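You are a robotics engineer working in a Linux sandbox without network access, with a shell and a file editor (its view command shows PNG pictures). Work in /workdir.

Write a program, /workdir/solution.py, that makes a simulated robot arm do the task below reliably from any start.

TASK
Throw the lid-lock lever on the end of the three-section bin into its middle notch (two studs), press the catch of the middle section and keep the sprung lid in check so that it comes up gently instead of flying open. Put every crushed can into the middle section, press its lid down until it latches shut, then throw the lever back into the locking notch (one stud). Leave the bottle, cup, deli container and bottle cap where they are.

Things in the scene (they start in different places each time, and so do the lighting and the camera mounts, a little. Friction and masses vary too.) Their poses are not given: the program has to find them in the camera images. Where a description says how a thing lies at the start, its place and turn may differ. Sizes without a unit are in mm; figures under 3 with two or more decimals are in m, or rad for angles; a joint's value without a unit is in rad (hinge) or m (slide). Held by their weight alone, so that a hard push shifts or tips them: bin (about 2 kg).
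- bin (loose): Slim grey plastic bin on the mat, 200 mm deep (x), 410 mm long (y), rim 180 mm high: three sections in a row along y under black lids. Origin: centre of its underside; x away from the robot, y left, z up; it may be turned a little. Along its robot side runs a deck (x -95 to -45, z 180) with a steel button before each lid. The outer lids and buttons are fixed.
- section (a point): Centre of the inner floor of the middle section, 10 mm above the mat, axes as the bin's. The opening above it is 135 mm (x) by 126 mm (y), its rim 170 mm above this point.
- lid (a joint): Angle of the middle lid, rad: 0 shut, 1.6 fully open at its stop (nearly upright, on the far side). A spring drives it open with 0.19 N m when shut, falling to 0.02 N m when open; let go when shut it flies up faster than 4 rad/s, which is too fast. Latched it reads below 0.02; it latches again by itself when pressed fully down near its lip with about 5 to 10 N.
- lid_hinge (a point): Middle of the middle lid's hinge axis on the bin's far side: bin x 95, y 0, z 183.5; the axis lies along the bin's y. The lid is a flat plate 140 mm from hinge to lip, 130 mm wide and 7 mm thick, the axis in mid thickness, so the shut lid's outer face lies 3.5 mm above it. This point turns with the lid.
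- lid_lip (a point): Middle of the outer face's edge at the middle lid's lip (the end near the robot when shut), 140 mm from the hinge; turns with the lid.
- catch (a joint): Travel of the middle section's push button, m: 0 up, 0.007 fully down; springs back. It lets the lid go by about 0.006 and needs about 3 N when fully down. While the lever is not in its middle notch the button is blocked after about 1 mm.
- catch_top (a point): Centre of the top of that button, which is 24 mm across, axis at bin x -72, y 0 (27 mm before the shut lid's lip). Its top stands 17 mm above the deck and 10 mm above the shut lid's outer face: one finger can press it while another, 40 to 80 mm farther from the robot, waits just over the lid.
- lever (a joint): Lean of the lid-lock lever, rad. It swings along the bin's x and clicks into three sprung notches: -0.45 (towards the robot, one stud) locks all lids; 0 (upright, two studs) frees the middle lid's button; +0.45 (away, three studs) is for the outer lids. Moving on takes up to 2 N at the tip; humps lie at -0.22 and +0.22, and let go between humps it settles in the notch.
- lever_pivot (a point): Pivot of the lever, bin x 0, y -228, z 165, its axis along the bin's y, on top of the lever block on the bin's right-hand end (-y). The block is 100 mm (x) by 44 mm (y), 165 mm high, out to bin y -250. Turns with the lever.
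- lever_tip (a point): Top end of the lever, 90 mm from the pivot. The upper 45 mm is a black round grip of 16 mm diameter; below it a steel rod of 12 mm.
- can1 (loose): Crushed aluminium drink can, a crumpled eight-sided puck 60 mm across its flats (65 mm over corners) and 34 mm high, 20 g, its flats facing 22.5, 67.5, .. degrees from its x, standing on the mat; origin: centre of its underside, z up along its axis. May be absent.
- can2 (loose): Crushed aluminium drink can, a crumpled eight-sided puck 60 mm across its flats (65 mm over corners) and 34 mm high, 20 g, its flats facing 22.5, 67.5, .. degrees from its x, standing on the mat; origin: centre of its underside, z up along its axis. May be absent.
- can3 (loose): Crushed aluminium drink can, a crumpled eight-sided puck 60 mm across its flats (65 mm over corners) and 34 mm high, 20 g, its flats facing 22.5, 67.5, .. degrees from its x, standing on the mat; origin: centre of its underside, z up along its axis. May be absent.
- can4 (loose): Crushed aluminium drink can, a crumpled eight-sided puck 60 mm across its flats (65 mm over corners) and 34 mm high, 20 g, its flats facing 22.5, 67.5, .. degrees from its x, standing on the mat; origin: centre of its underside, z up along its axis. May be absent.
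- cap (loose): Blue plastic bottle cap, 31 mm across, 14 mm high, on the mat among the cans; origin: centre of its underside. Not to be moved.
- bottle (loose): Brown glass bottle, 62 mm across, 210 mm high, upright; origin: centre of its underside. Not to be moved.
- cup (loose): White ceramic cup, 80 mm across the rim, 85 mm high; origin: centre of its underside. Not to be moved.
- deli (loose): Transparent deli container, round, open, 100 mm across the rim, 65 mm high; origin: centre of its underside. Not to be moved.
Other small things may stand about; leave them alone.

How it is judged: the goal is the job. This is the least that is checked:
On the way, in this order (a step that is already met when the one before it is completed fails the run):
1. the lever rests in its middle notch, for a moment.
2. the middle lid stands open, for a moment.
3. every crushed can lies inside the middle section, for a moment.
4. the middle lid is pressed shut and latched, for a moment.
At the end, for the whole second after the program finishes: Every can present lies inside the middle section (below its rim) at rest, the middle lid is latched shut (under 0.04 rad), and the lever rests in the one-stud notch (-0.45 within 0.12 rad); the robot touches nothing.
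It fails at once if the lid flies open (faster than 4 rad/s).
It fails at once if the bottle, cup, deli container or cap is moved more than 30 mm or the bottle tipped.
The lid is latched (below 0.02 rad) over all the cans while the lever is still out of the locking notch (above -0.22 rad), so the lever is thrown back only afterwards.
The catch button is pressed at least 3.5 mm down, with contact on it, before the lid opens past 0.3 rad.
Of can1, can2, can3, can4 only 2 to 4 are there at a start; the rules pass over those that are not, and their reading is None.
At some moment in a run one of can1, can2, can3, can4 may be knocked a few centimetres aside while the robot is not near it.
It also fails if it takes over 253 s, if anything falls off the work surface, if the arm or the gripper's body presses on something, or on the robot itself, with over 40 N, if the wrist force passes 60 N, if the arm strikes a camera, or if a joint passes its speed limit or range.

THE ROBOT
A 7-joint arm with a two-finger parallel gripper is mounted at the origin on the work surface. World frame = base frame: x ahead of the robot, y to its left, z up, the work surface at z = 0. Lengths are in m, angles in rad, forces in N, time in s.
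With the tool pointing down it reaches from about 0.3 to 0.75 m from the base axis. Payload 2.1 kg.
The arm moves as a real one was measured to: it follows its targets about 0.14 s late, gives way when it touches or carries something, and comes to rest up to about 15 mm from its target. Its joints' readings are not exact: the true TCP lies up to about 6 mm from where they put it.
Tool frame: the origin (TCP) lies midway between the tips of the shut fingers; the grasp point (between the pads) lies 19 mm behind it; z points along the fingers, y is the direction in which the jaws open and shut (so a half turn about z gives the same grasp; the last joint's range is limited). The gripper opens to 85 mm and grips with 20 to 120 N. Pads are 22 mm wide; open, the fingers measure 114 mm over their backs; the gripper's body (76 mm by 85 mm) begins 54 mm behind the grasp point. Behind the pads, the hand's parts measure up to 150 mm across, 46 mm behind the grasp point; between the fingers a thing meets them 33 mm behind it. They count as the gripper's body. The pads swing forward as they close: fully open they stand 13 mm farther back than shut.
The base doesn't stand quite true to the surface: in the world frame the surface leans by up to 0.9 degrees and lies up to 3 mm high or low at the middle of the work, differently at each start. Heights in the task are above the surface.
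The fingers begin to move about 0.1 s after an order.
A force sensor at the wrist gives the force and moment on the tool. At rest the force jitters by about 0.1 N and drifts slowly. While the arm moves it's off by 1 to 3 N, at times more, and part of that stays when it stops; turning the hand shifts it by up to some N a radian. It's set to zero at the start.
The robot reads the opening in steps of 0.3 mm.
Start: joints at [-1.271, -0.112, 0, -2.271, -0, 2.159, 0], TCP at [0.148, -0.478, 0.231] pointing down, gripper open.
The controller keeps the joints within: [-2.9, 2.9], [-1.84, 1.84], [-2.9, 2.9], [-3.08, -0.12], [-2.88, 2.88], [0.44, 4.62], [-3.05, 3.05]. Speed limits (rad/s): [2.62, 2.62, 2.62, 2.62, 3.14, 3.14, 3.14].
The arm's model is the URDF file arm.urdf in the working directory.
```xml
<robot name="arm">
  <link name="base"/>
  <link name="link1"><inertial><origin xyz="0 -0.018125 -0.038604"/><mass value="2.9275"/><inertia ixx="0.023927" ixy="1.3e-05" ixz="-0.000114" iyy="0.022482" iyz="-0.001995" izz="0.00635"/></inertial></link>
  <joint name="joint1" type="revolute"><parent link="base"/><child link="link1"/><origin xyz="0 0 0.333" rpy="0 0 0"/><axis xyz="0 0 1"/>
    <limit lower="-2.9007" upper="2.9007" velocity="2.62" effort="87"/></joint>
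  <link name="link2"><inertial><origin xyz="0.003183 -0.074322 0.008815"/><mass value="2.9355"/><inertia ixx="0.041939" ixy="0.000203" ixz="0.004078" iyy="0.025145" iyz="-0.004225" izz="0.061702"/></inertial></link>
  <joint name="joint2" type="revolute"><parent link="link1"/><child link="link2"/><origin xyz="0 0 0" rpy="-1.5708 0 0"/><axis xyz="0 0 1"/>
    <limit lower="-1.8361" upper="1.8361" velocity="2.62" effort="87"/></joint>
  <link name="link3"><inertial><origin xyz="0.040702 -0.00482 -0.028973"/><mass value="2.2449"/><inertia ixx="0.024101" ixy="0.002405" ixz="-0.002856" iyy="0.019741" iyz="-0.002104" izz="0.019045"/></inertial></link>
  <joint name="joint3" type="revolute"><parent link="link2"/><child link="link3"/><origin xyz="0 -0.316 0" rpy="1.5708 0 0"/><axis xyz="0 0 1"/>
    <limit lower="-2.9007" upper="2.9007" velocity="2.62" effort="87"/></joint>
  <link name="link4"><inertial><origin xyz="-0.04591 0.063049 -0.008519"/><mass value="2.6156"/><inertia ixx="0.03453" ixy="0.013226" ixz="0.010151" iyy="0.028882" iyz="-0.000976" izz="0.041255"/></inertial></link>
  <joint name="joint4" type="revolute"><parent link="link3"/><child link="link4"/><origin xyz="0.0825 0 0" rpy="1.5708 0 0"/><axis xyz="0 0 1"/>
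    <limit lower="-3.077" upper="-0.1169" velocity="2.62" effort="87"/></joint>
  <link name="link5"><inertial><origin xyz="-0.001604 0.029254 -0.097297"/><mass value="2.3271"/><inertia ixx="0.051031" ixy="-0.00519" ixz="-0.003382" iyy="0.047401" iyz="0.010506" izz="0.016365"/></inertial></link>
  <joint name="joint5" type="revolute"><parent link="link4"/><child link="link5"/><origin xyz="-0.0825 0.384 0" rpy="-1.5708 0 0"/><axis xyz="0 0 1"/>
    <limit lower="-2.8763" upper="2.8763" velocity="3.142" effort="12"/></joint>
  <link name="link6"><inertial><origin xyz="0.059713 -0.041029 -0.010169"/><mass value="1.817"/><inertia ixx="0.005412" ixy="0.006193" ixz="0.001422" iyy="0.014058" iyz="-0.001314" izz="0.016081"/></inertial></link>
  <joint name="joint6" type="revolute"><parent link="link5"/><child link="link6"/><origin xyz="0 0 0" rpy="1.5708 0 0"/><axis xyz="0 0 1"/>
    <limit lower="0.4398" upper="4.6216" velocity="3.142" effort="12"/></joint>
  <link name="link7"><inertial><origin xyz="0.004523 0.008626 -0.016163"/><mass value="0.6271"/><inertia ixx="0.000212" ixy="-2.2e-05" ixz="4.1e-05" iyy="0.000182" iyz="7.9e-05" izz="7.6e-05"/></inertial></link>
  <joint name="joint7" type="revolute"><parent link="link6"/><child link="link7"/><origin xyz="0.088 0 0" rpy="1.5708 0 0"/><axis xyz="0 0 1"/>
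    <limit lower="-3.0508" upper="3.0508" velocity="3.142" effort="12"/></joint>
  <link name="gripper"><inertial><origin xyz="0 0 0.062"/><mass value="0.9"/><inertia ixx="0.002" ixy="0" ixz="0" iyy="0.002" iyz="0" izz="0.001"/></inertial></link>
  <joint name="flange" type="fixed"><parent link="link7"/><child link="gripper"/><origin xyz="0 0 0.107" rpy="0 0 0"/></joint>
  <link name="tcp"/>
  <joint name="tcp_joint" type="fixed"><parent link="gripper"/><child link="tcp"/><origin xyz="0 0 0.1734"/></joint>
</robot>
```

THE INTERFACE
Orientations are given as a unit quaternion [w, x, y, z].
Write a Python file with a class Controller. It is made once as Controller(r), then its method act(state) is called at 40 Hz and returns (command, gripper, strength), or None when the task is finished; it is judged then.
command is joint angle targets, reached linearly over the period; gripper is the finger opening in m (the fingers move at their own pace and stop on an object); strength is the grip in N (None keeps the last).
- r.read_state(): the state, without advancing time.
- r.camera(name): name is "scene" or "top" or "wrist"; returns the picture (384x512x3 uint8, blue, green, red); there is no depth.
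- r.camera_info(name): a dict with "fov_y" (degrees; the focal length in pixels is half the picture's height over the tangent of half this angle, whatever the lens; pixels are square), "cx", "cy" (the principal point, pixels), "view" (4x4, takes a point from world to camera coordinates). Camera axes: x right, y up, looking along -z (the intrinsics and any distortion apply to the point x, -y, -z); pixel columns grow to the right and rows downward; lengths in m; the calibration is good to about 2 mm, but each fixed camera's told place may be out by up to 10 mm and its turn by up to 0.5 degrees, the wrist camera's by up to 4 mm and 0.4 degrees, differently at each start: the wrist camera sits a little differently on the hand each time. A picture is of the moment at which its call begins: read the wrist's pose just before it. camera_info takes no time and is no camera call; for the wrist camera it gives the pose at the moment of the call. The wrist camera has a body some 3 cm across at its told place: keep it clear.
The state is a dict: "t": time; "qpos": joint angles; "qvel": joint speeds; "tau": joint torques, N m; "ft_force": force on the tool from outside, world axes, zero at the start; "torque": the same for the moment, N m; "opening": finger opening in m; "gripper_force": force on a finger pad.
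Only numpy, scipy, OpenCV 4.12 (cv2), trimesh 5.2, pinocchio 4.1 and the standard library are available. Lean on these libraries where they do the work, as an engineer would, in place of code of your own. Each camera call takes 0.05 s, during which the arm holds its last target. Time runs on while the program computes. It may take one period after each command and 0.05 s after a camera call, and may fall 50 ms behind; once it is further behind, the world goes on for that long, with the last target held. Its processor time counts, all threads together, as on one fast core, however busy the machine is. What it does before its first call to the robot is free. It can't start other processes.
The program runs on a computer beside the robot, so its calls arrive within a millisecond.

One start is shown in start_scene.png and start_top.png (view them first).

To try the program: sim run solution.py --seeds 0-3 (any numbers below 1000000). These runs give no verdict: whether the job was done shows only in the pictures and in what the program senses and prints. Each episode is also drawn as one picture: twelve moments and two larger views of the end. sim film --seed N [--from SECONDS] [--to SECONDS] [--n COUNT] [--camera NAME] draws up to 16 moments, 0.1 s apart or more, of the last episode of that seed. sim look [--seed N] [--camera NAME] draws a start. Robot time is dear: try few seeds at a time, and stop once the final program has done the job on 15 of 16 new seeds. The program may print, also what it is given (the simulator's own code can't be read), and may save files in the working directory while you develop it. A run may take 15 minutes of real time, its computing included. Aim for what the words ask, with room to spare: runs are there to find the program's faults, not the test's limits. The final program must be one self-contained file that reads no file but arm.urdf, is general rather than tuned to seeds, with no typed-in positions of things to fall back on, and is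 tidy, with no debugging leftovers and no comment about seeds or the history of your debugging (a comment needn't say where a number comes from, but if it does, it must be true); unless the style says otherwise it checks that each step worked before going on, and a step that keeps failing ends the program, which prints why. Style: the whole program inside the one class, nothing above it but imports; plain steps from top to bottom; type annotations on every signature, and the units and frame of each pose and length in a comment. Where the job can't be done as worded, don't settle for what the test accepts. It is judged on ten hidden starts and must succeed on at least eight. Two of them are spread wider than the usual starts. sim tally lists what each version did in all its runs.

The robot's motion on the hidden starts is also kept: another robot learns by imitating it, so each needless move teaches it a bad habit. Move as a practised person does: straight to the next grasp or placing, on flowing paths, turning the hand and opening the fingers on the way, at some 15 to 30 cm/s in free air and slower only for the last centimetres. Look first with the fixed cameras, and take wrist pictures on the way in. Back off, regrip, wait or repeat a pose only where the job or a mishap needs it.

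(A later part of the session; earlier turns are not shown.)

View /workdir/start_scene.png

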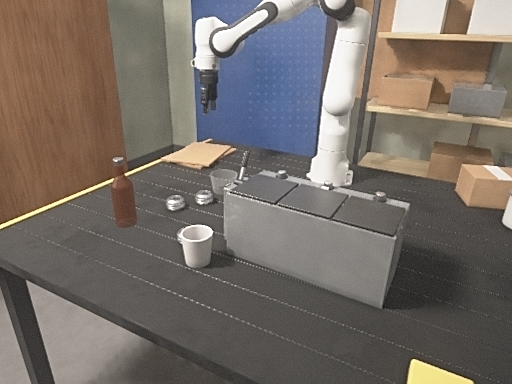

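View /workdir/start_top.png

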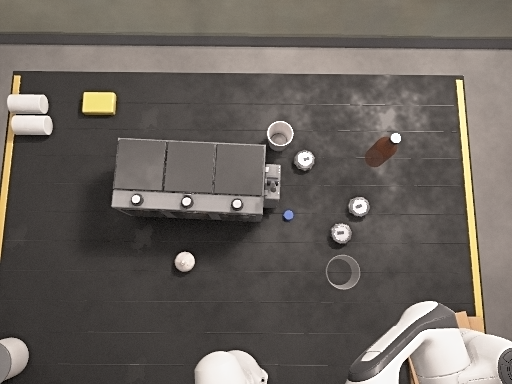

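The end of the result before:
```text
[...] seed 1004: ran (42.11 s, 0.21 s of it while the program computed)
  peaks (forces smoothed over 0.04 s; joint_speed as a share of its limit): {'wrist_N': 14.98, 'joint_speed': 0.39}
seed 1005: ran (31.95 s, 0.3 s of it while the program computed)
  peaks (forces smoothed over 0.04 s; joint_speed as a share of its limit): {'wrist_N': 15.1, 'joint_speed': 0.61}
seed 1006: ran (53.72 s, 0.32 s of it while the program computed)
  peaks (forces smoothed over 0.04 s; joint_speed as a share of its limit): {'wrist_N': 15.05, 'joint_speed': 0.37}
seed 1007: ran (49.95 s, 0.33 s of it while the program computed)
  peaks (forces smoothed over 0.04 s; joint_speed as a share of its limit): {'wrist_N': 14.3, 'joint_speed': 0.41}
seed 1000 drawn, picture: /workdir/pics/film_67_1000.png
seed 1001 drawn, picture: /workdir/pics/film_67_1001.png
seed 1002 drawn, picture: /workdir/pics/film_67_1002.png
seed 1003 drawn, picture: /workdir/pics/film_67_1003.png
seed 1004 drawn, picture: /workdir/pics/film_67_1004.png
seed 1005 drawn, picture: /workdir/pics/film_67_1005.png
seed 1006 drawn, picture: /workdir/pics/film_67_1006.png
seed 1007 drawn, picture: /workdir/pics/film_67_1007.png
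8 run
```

```bash
cd /workdir; cat > mont.py <<'E'
import cv2,numpy as np,sys,glob
rows=[]
for s in sys.argv[1:]:
    f=cv2.imread(sorted(glob.glob(f'pics/film_*_{s}.png'))[-1])
    z=lambda a:cv2.resize(a,(480,360),interpolation=cv2.INTER_AREA)
    r=np.hstack([z(f[:225,:300]),z(f[450:675,900:]),z(f[675:,:600]),z(f[675:,600:])]); cv2.putText(r,s,(5,350),0,.8,(0,255,0),2); rows.append(r)
cv2.imwrite(f'mont{sys.argv[1]}.png',np.vstack(rows))
E
python3 mont.py 1000 1001 1002 1003; python3 mont.py 1004 1005 1006 1007
```

View /workdir/mont1000.png

View /workdir/mont1004.png

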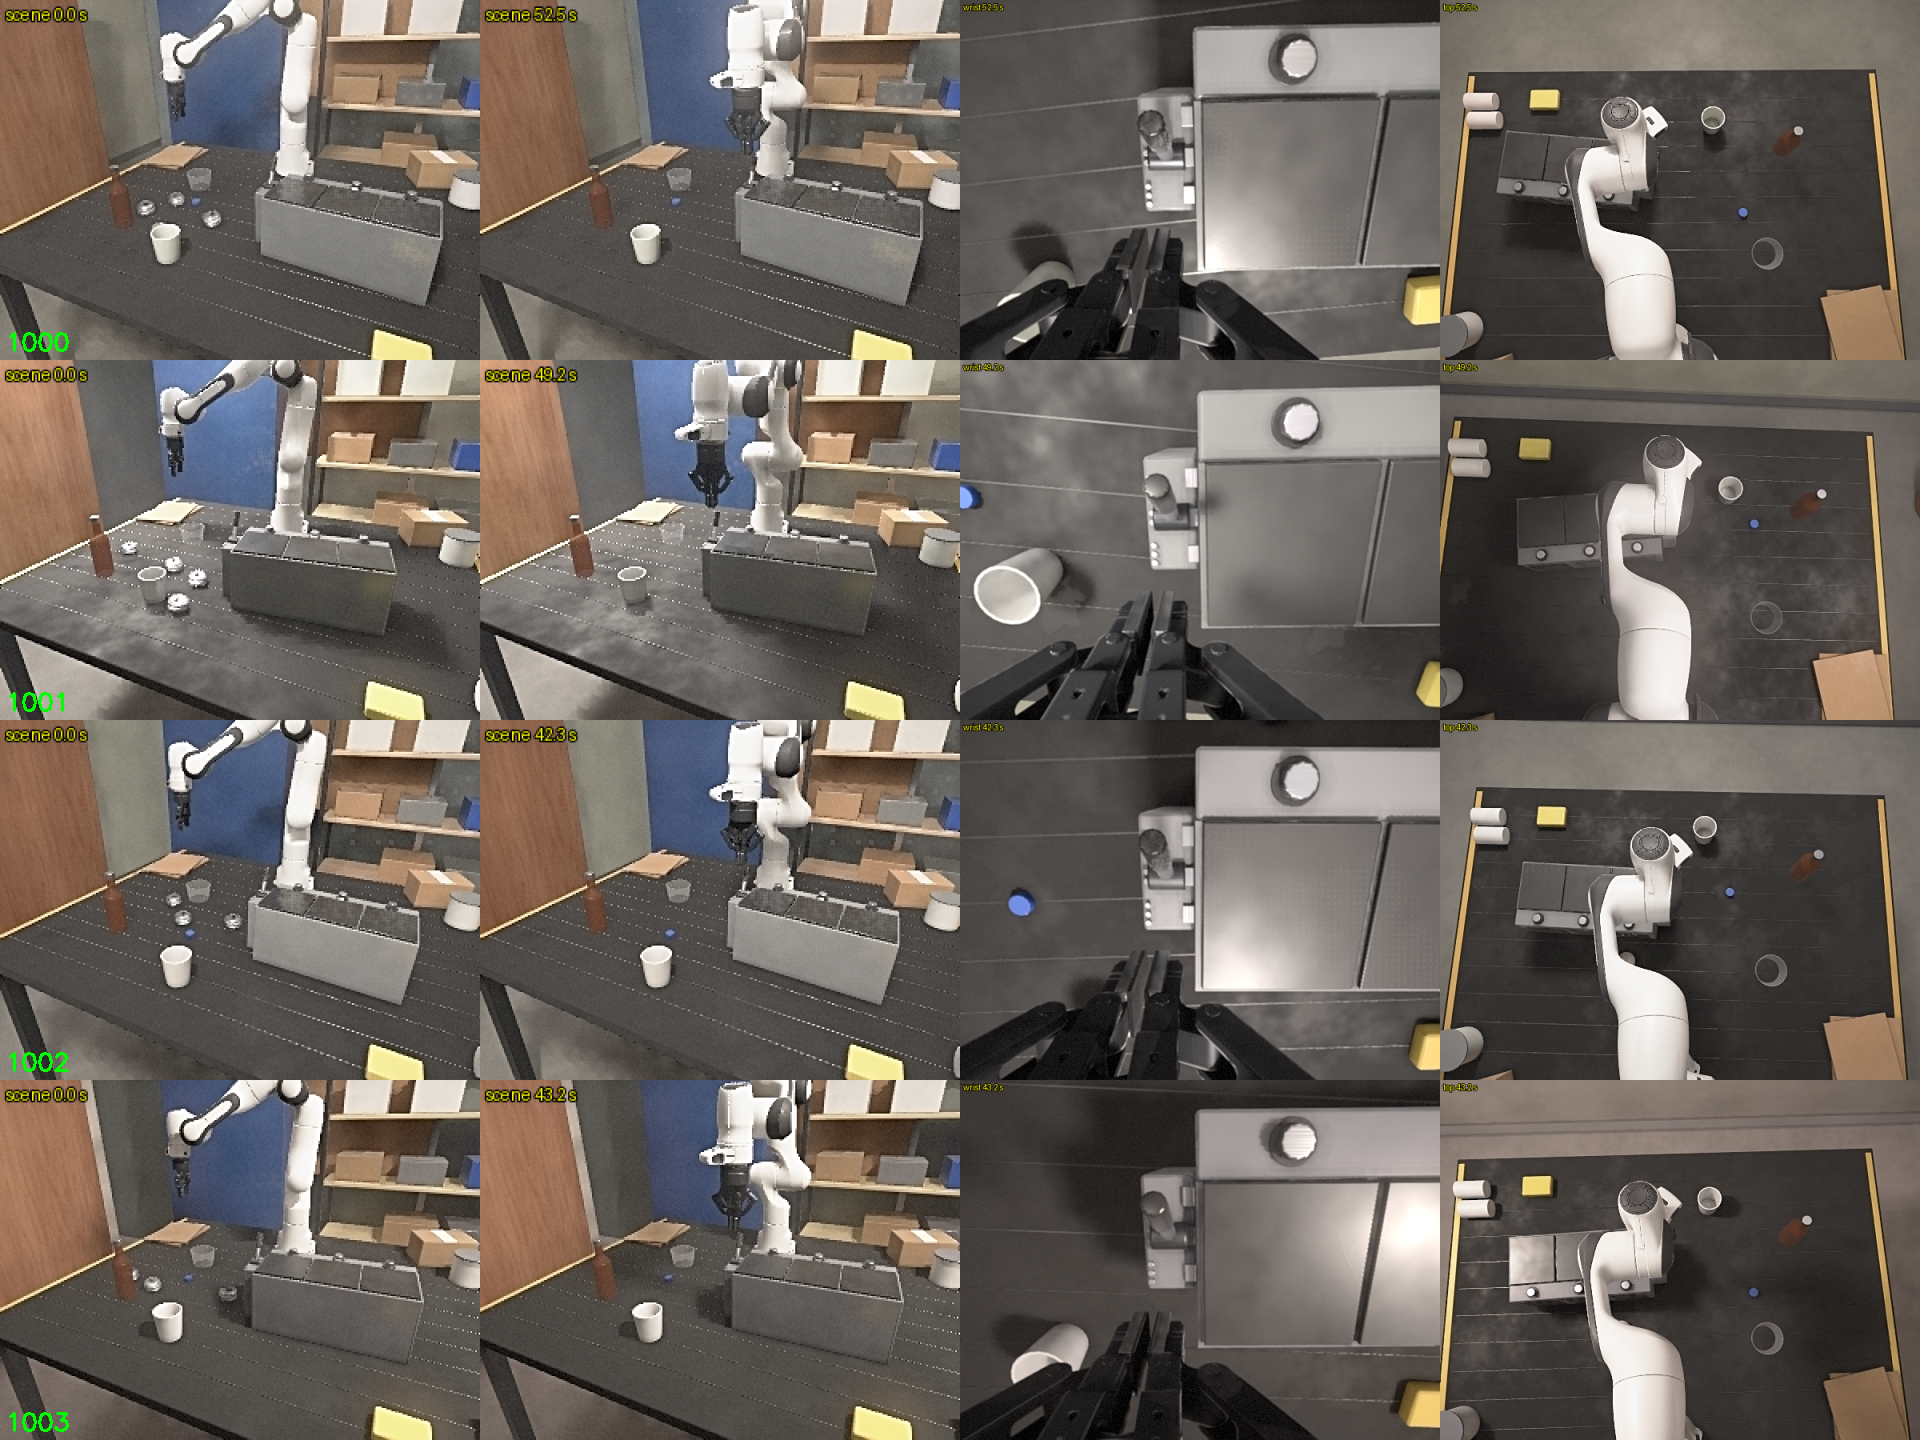

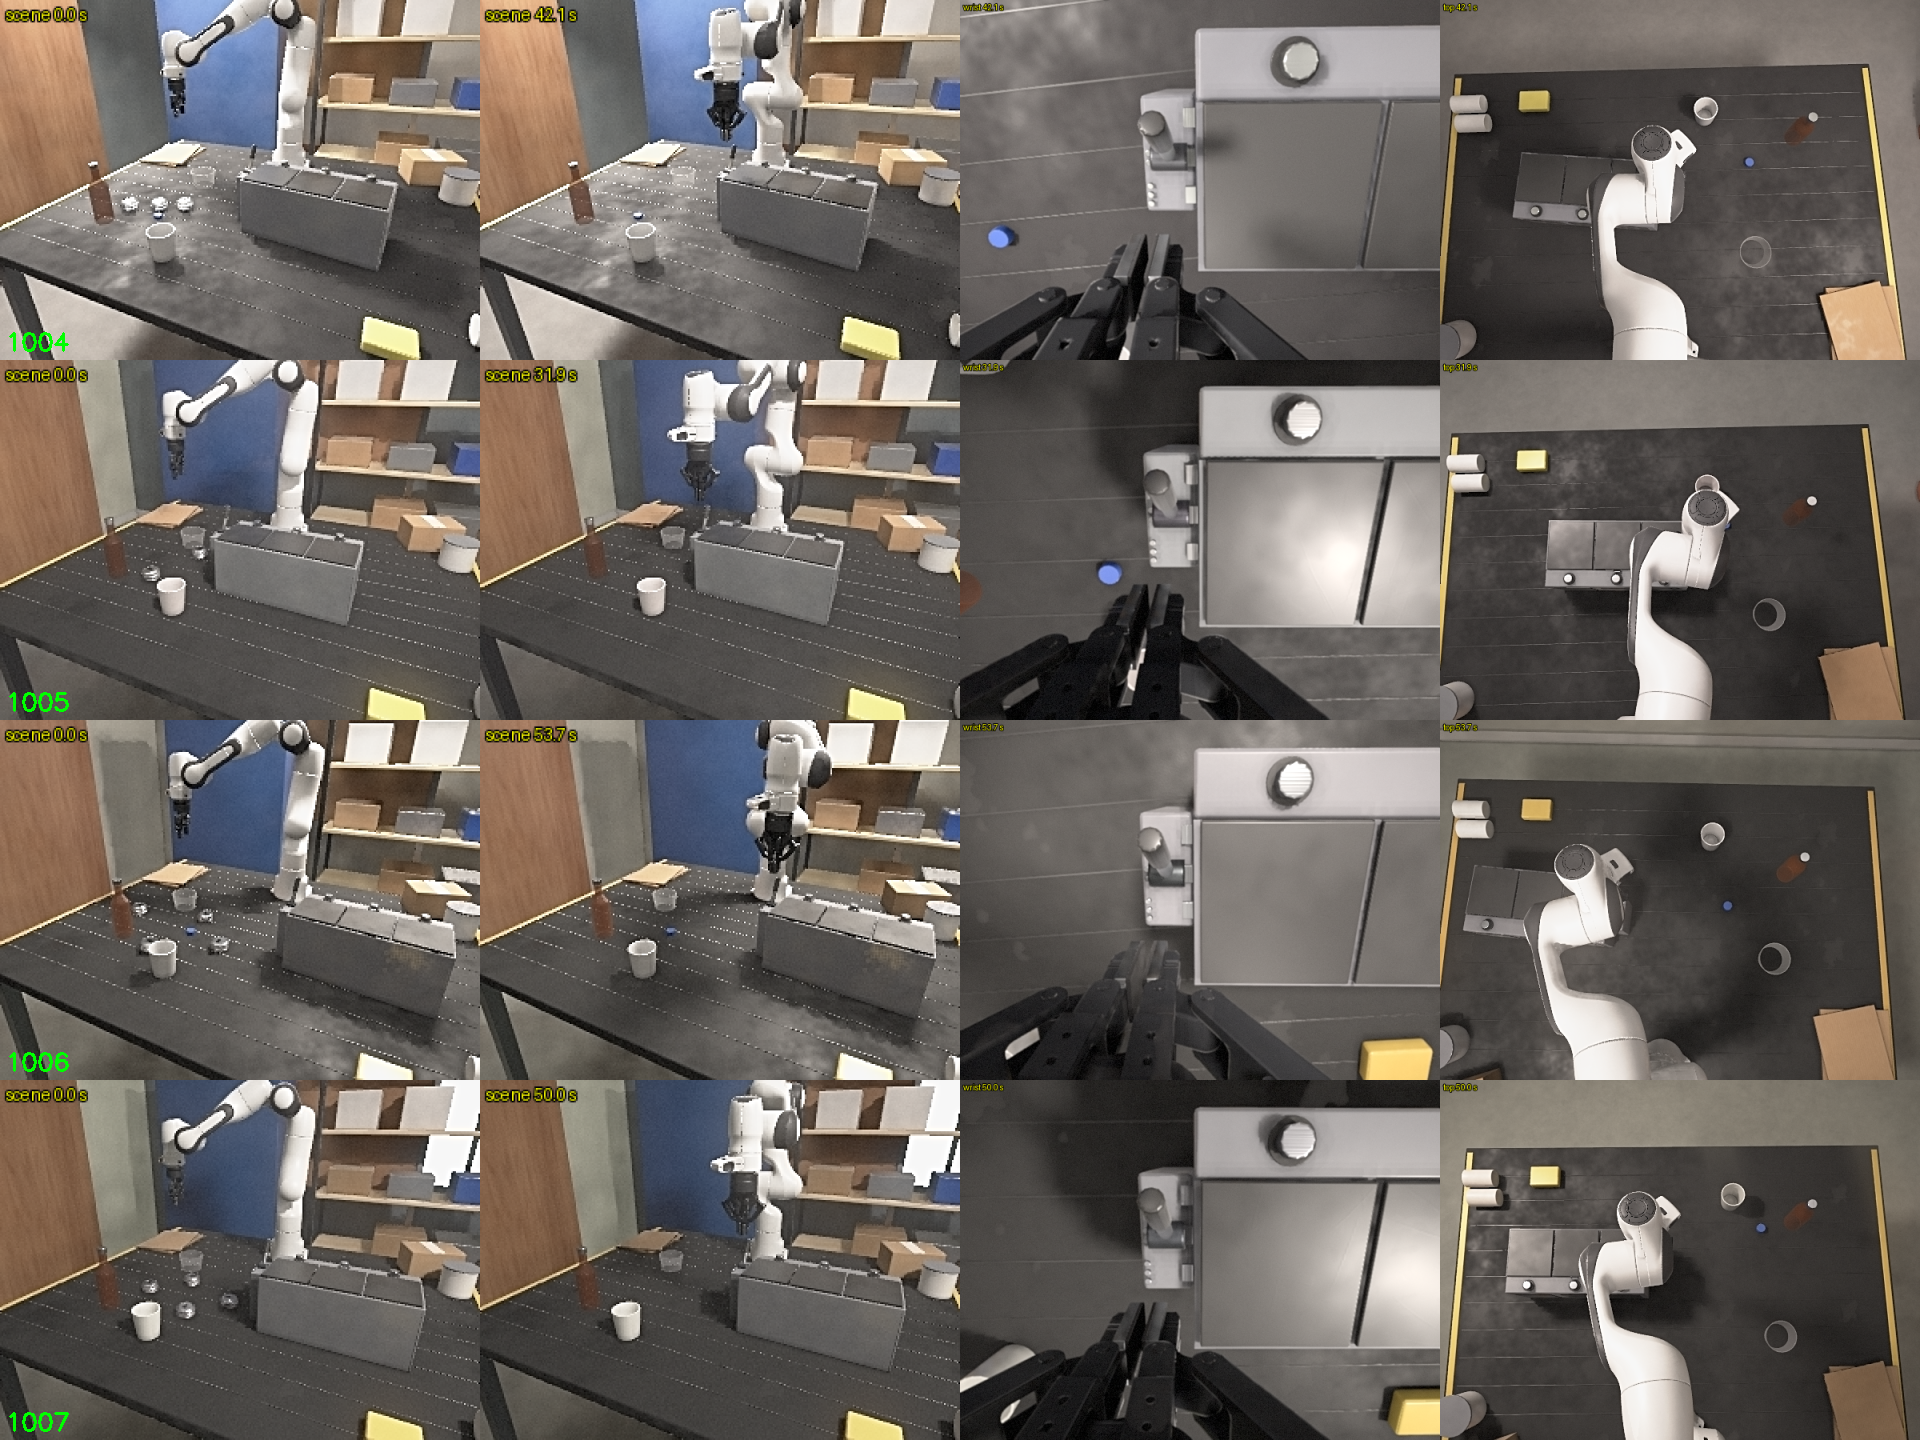

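```bash
cd /workdir; sim run solution.py --seeds 1008-1015 | tee o2.txt | grep -v drawn; python3 mont.py 1008 1009 1010 1011; python3 mont.py 1012 1013 1014 1015
cat > ins.py <<'E'
import subprocess,re,cv2,numpy as np
T={1000:52.45,1001:49.15,1002:42.25,1003:43.18,1004:42.11,1005:31.95,1006:53.72,1007:49.95}
T.update({int(a):float(b) for a,b in re.findall(r'seed (\d+): ran \(([\d.]+)',open('o2.txt').read())})
run=lambda c:cv2.imread(subprocess.run(c,shell=True,capture_output=True,text=True).stdout.split()[-1])
out=[]
for s,t in T.items():
    a=run(f'sim look --seed {s} --camera top')[80:330,180:450]
    b=run(f'sim film --seed {s} --from {t-7.35:.2f} --to {t-7.25:.2f} --n 1 --camera wrist')
    b=b[:225,:300] if b.shape[1]>600 else b
    b=cv2.resize(b,(333,250)); b=np.clip(255*(b/255.)**.7,0,255).astype(np.uint8); r=np.hstack([a,b]); cv2.putText(r,str(s),(5,240),0,.7,(0,255,0),2); out.append(r)
out+=[out[0]*0]*2
cv2.imwrite('m.png',np.vstack([np.hstack(out[i:i+3]) for i in range(0,18,3)]))
E
python3 ins.py
```

View /workdir/mont1008.png

View /workdir/mont1012.png

View /workdir/m.png

```text
seed 1008: ran (52.49 s, 0.57 s of it while the program computed)
  peaks (forces smoothed over 0.04 s; joint_speed as a share of its limit): {'wrist_N': 13.66, 'joint_speed': 0.5}
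seed 1009: ran (50.19 s, 0.52 s of it while the program computed)
  peaks (forces smoothed over 0.04 s; joint_speed as a share of its limit): {'wrist_N': 15.52, 'joint_speed': 0.48}
seed 1010: ran (50.48 s, 0.57 s of it while the program computed)
  peaks (forces smoothed over 0.04 s; joint_speed as a share of its limit): {'wrist_N': 15.97, 'joint_speed': 0.4}
seed 1011: ran (34.73 s, 0.55 s of it while the program computed)
  peaks (forces smoothed over 0.04 s; joint_speed as a share of its limit): {'wrist_N': 15.01, 'joint_speed': 0.6}
seed 1012: ran (40.69 s, 0.29 s of it while the program computed)
  peaks (forces smoothed over 0.04 s; joint_speed as a share of its limit): {'wrist_N': 15.46, 'joint_speed': 0.42}
seed 1013: ran (34.85 s, 0.3 s of it while the program computed)
  peaks (forces smoothed over 0.04 s; joint_speed as a share of its limit): {'wrist_N': 14.47, 'joint_speed': 0.41}
seed 1014: ran (43.44 s, 0.27 s of it while the program computed)
  peaks (forces smoothed over 0.04 s; joint_speed as a share of its limit): {'wrist_N': 14.45, 'joint_speed': 0.39}
seed 1015: ran (33.52 s, 0.27 s of it while the program computed)
  peaks (forces smoothed over 0.04 s; joint_speed as a share of its limit): {'wrist_N': 14.9, 'joint_speed': 0.64}
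8 run
```

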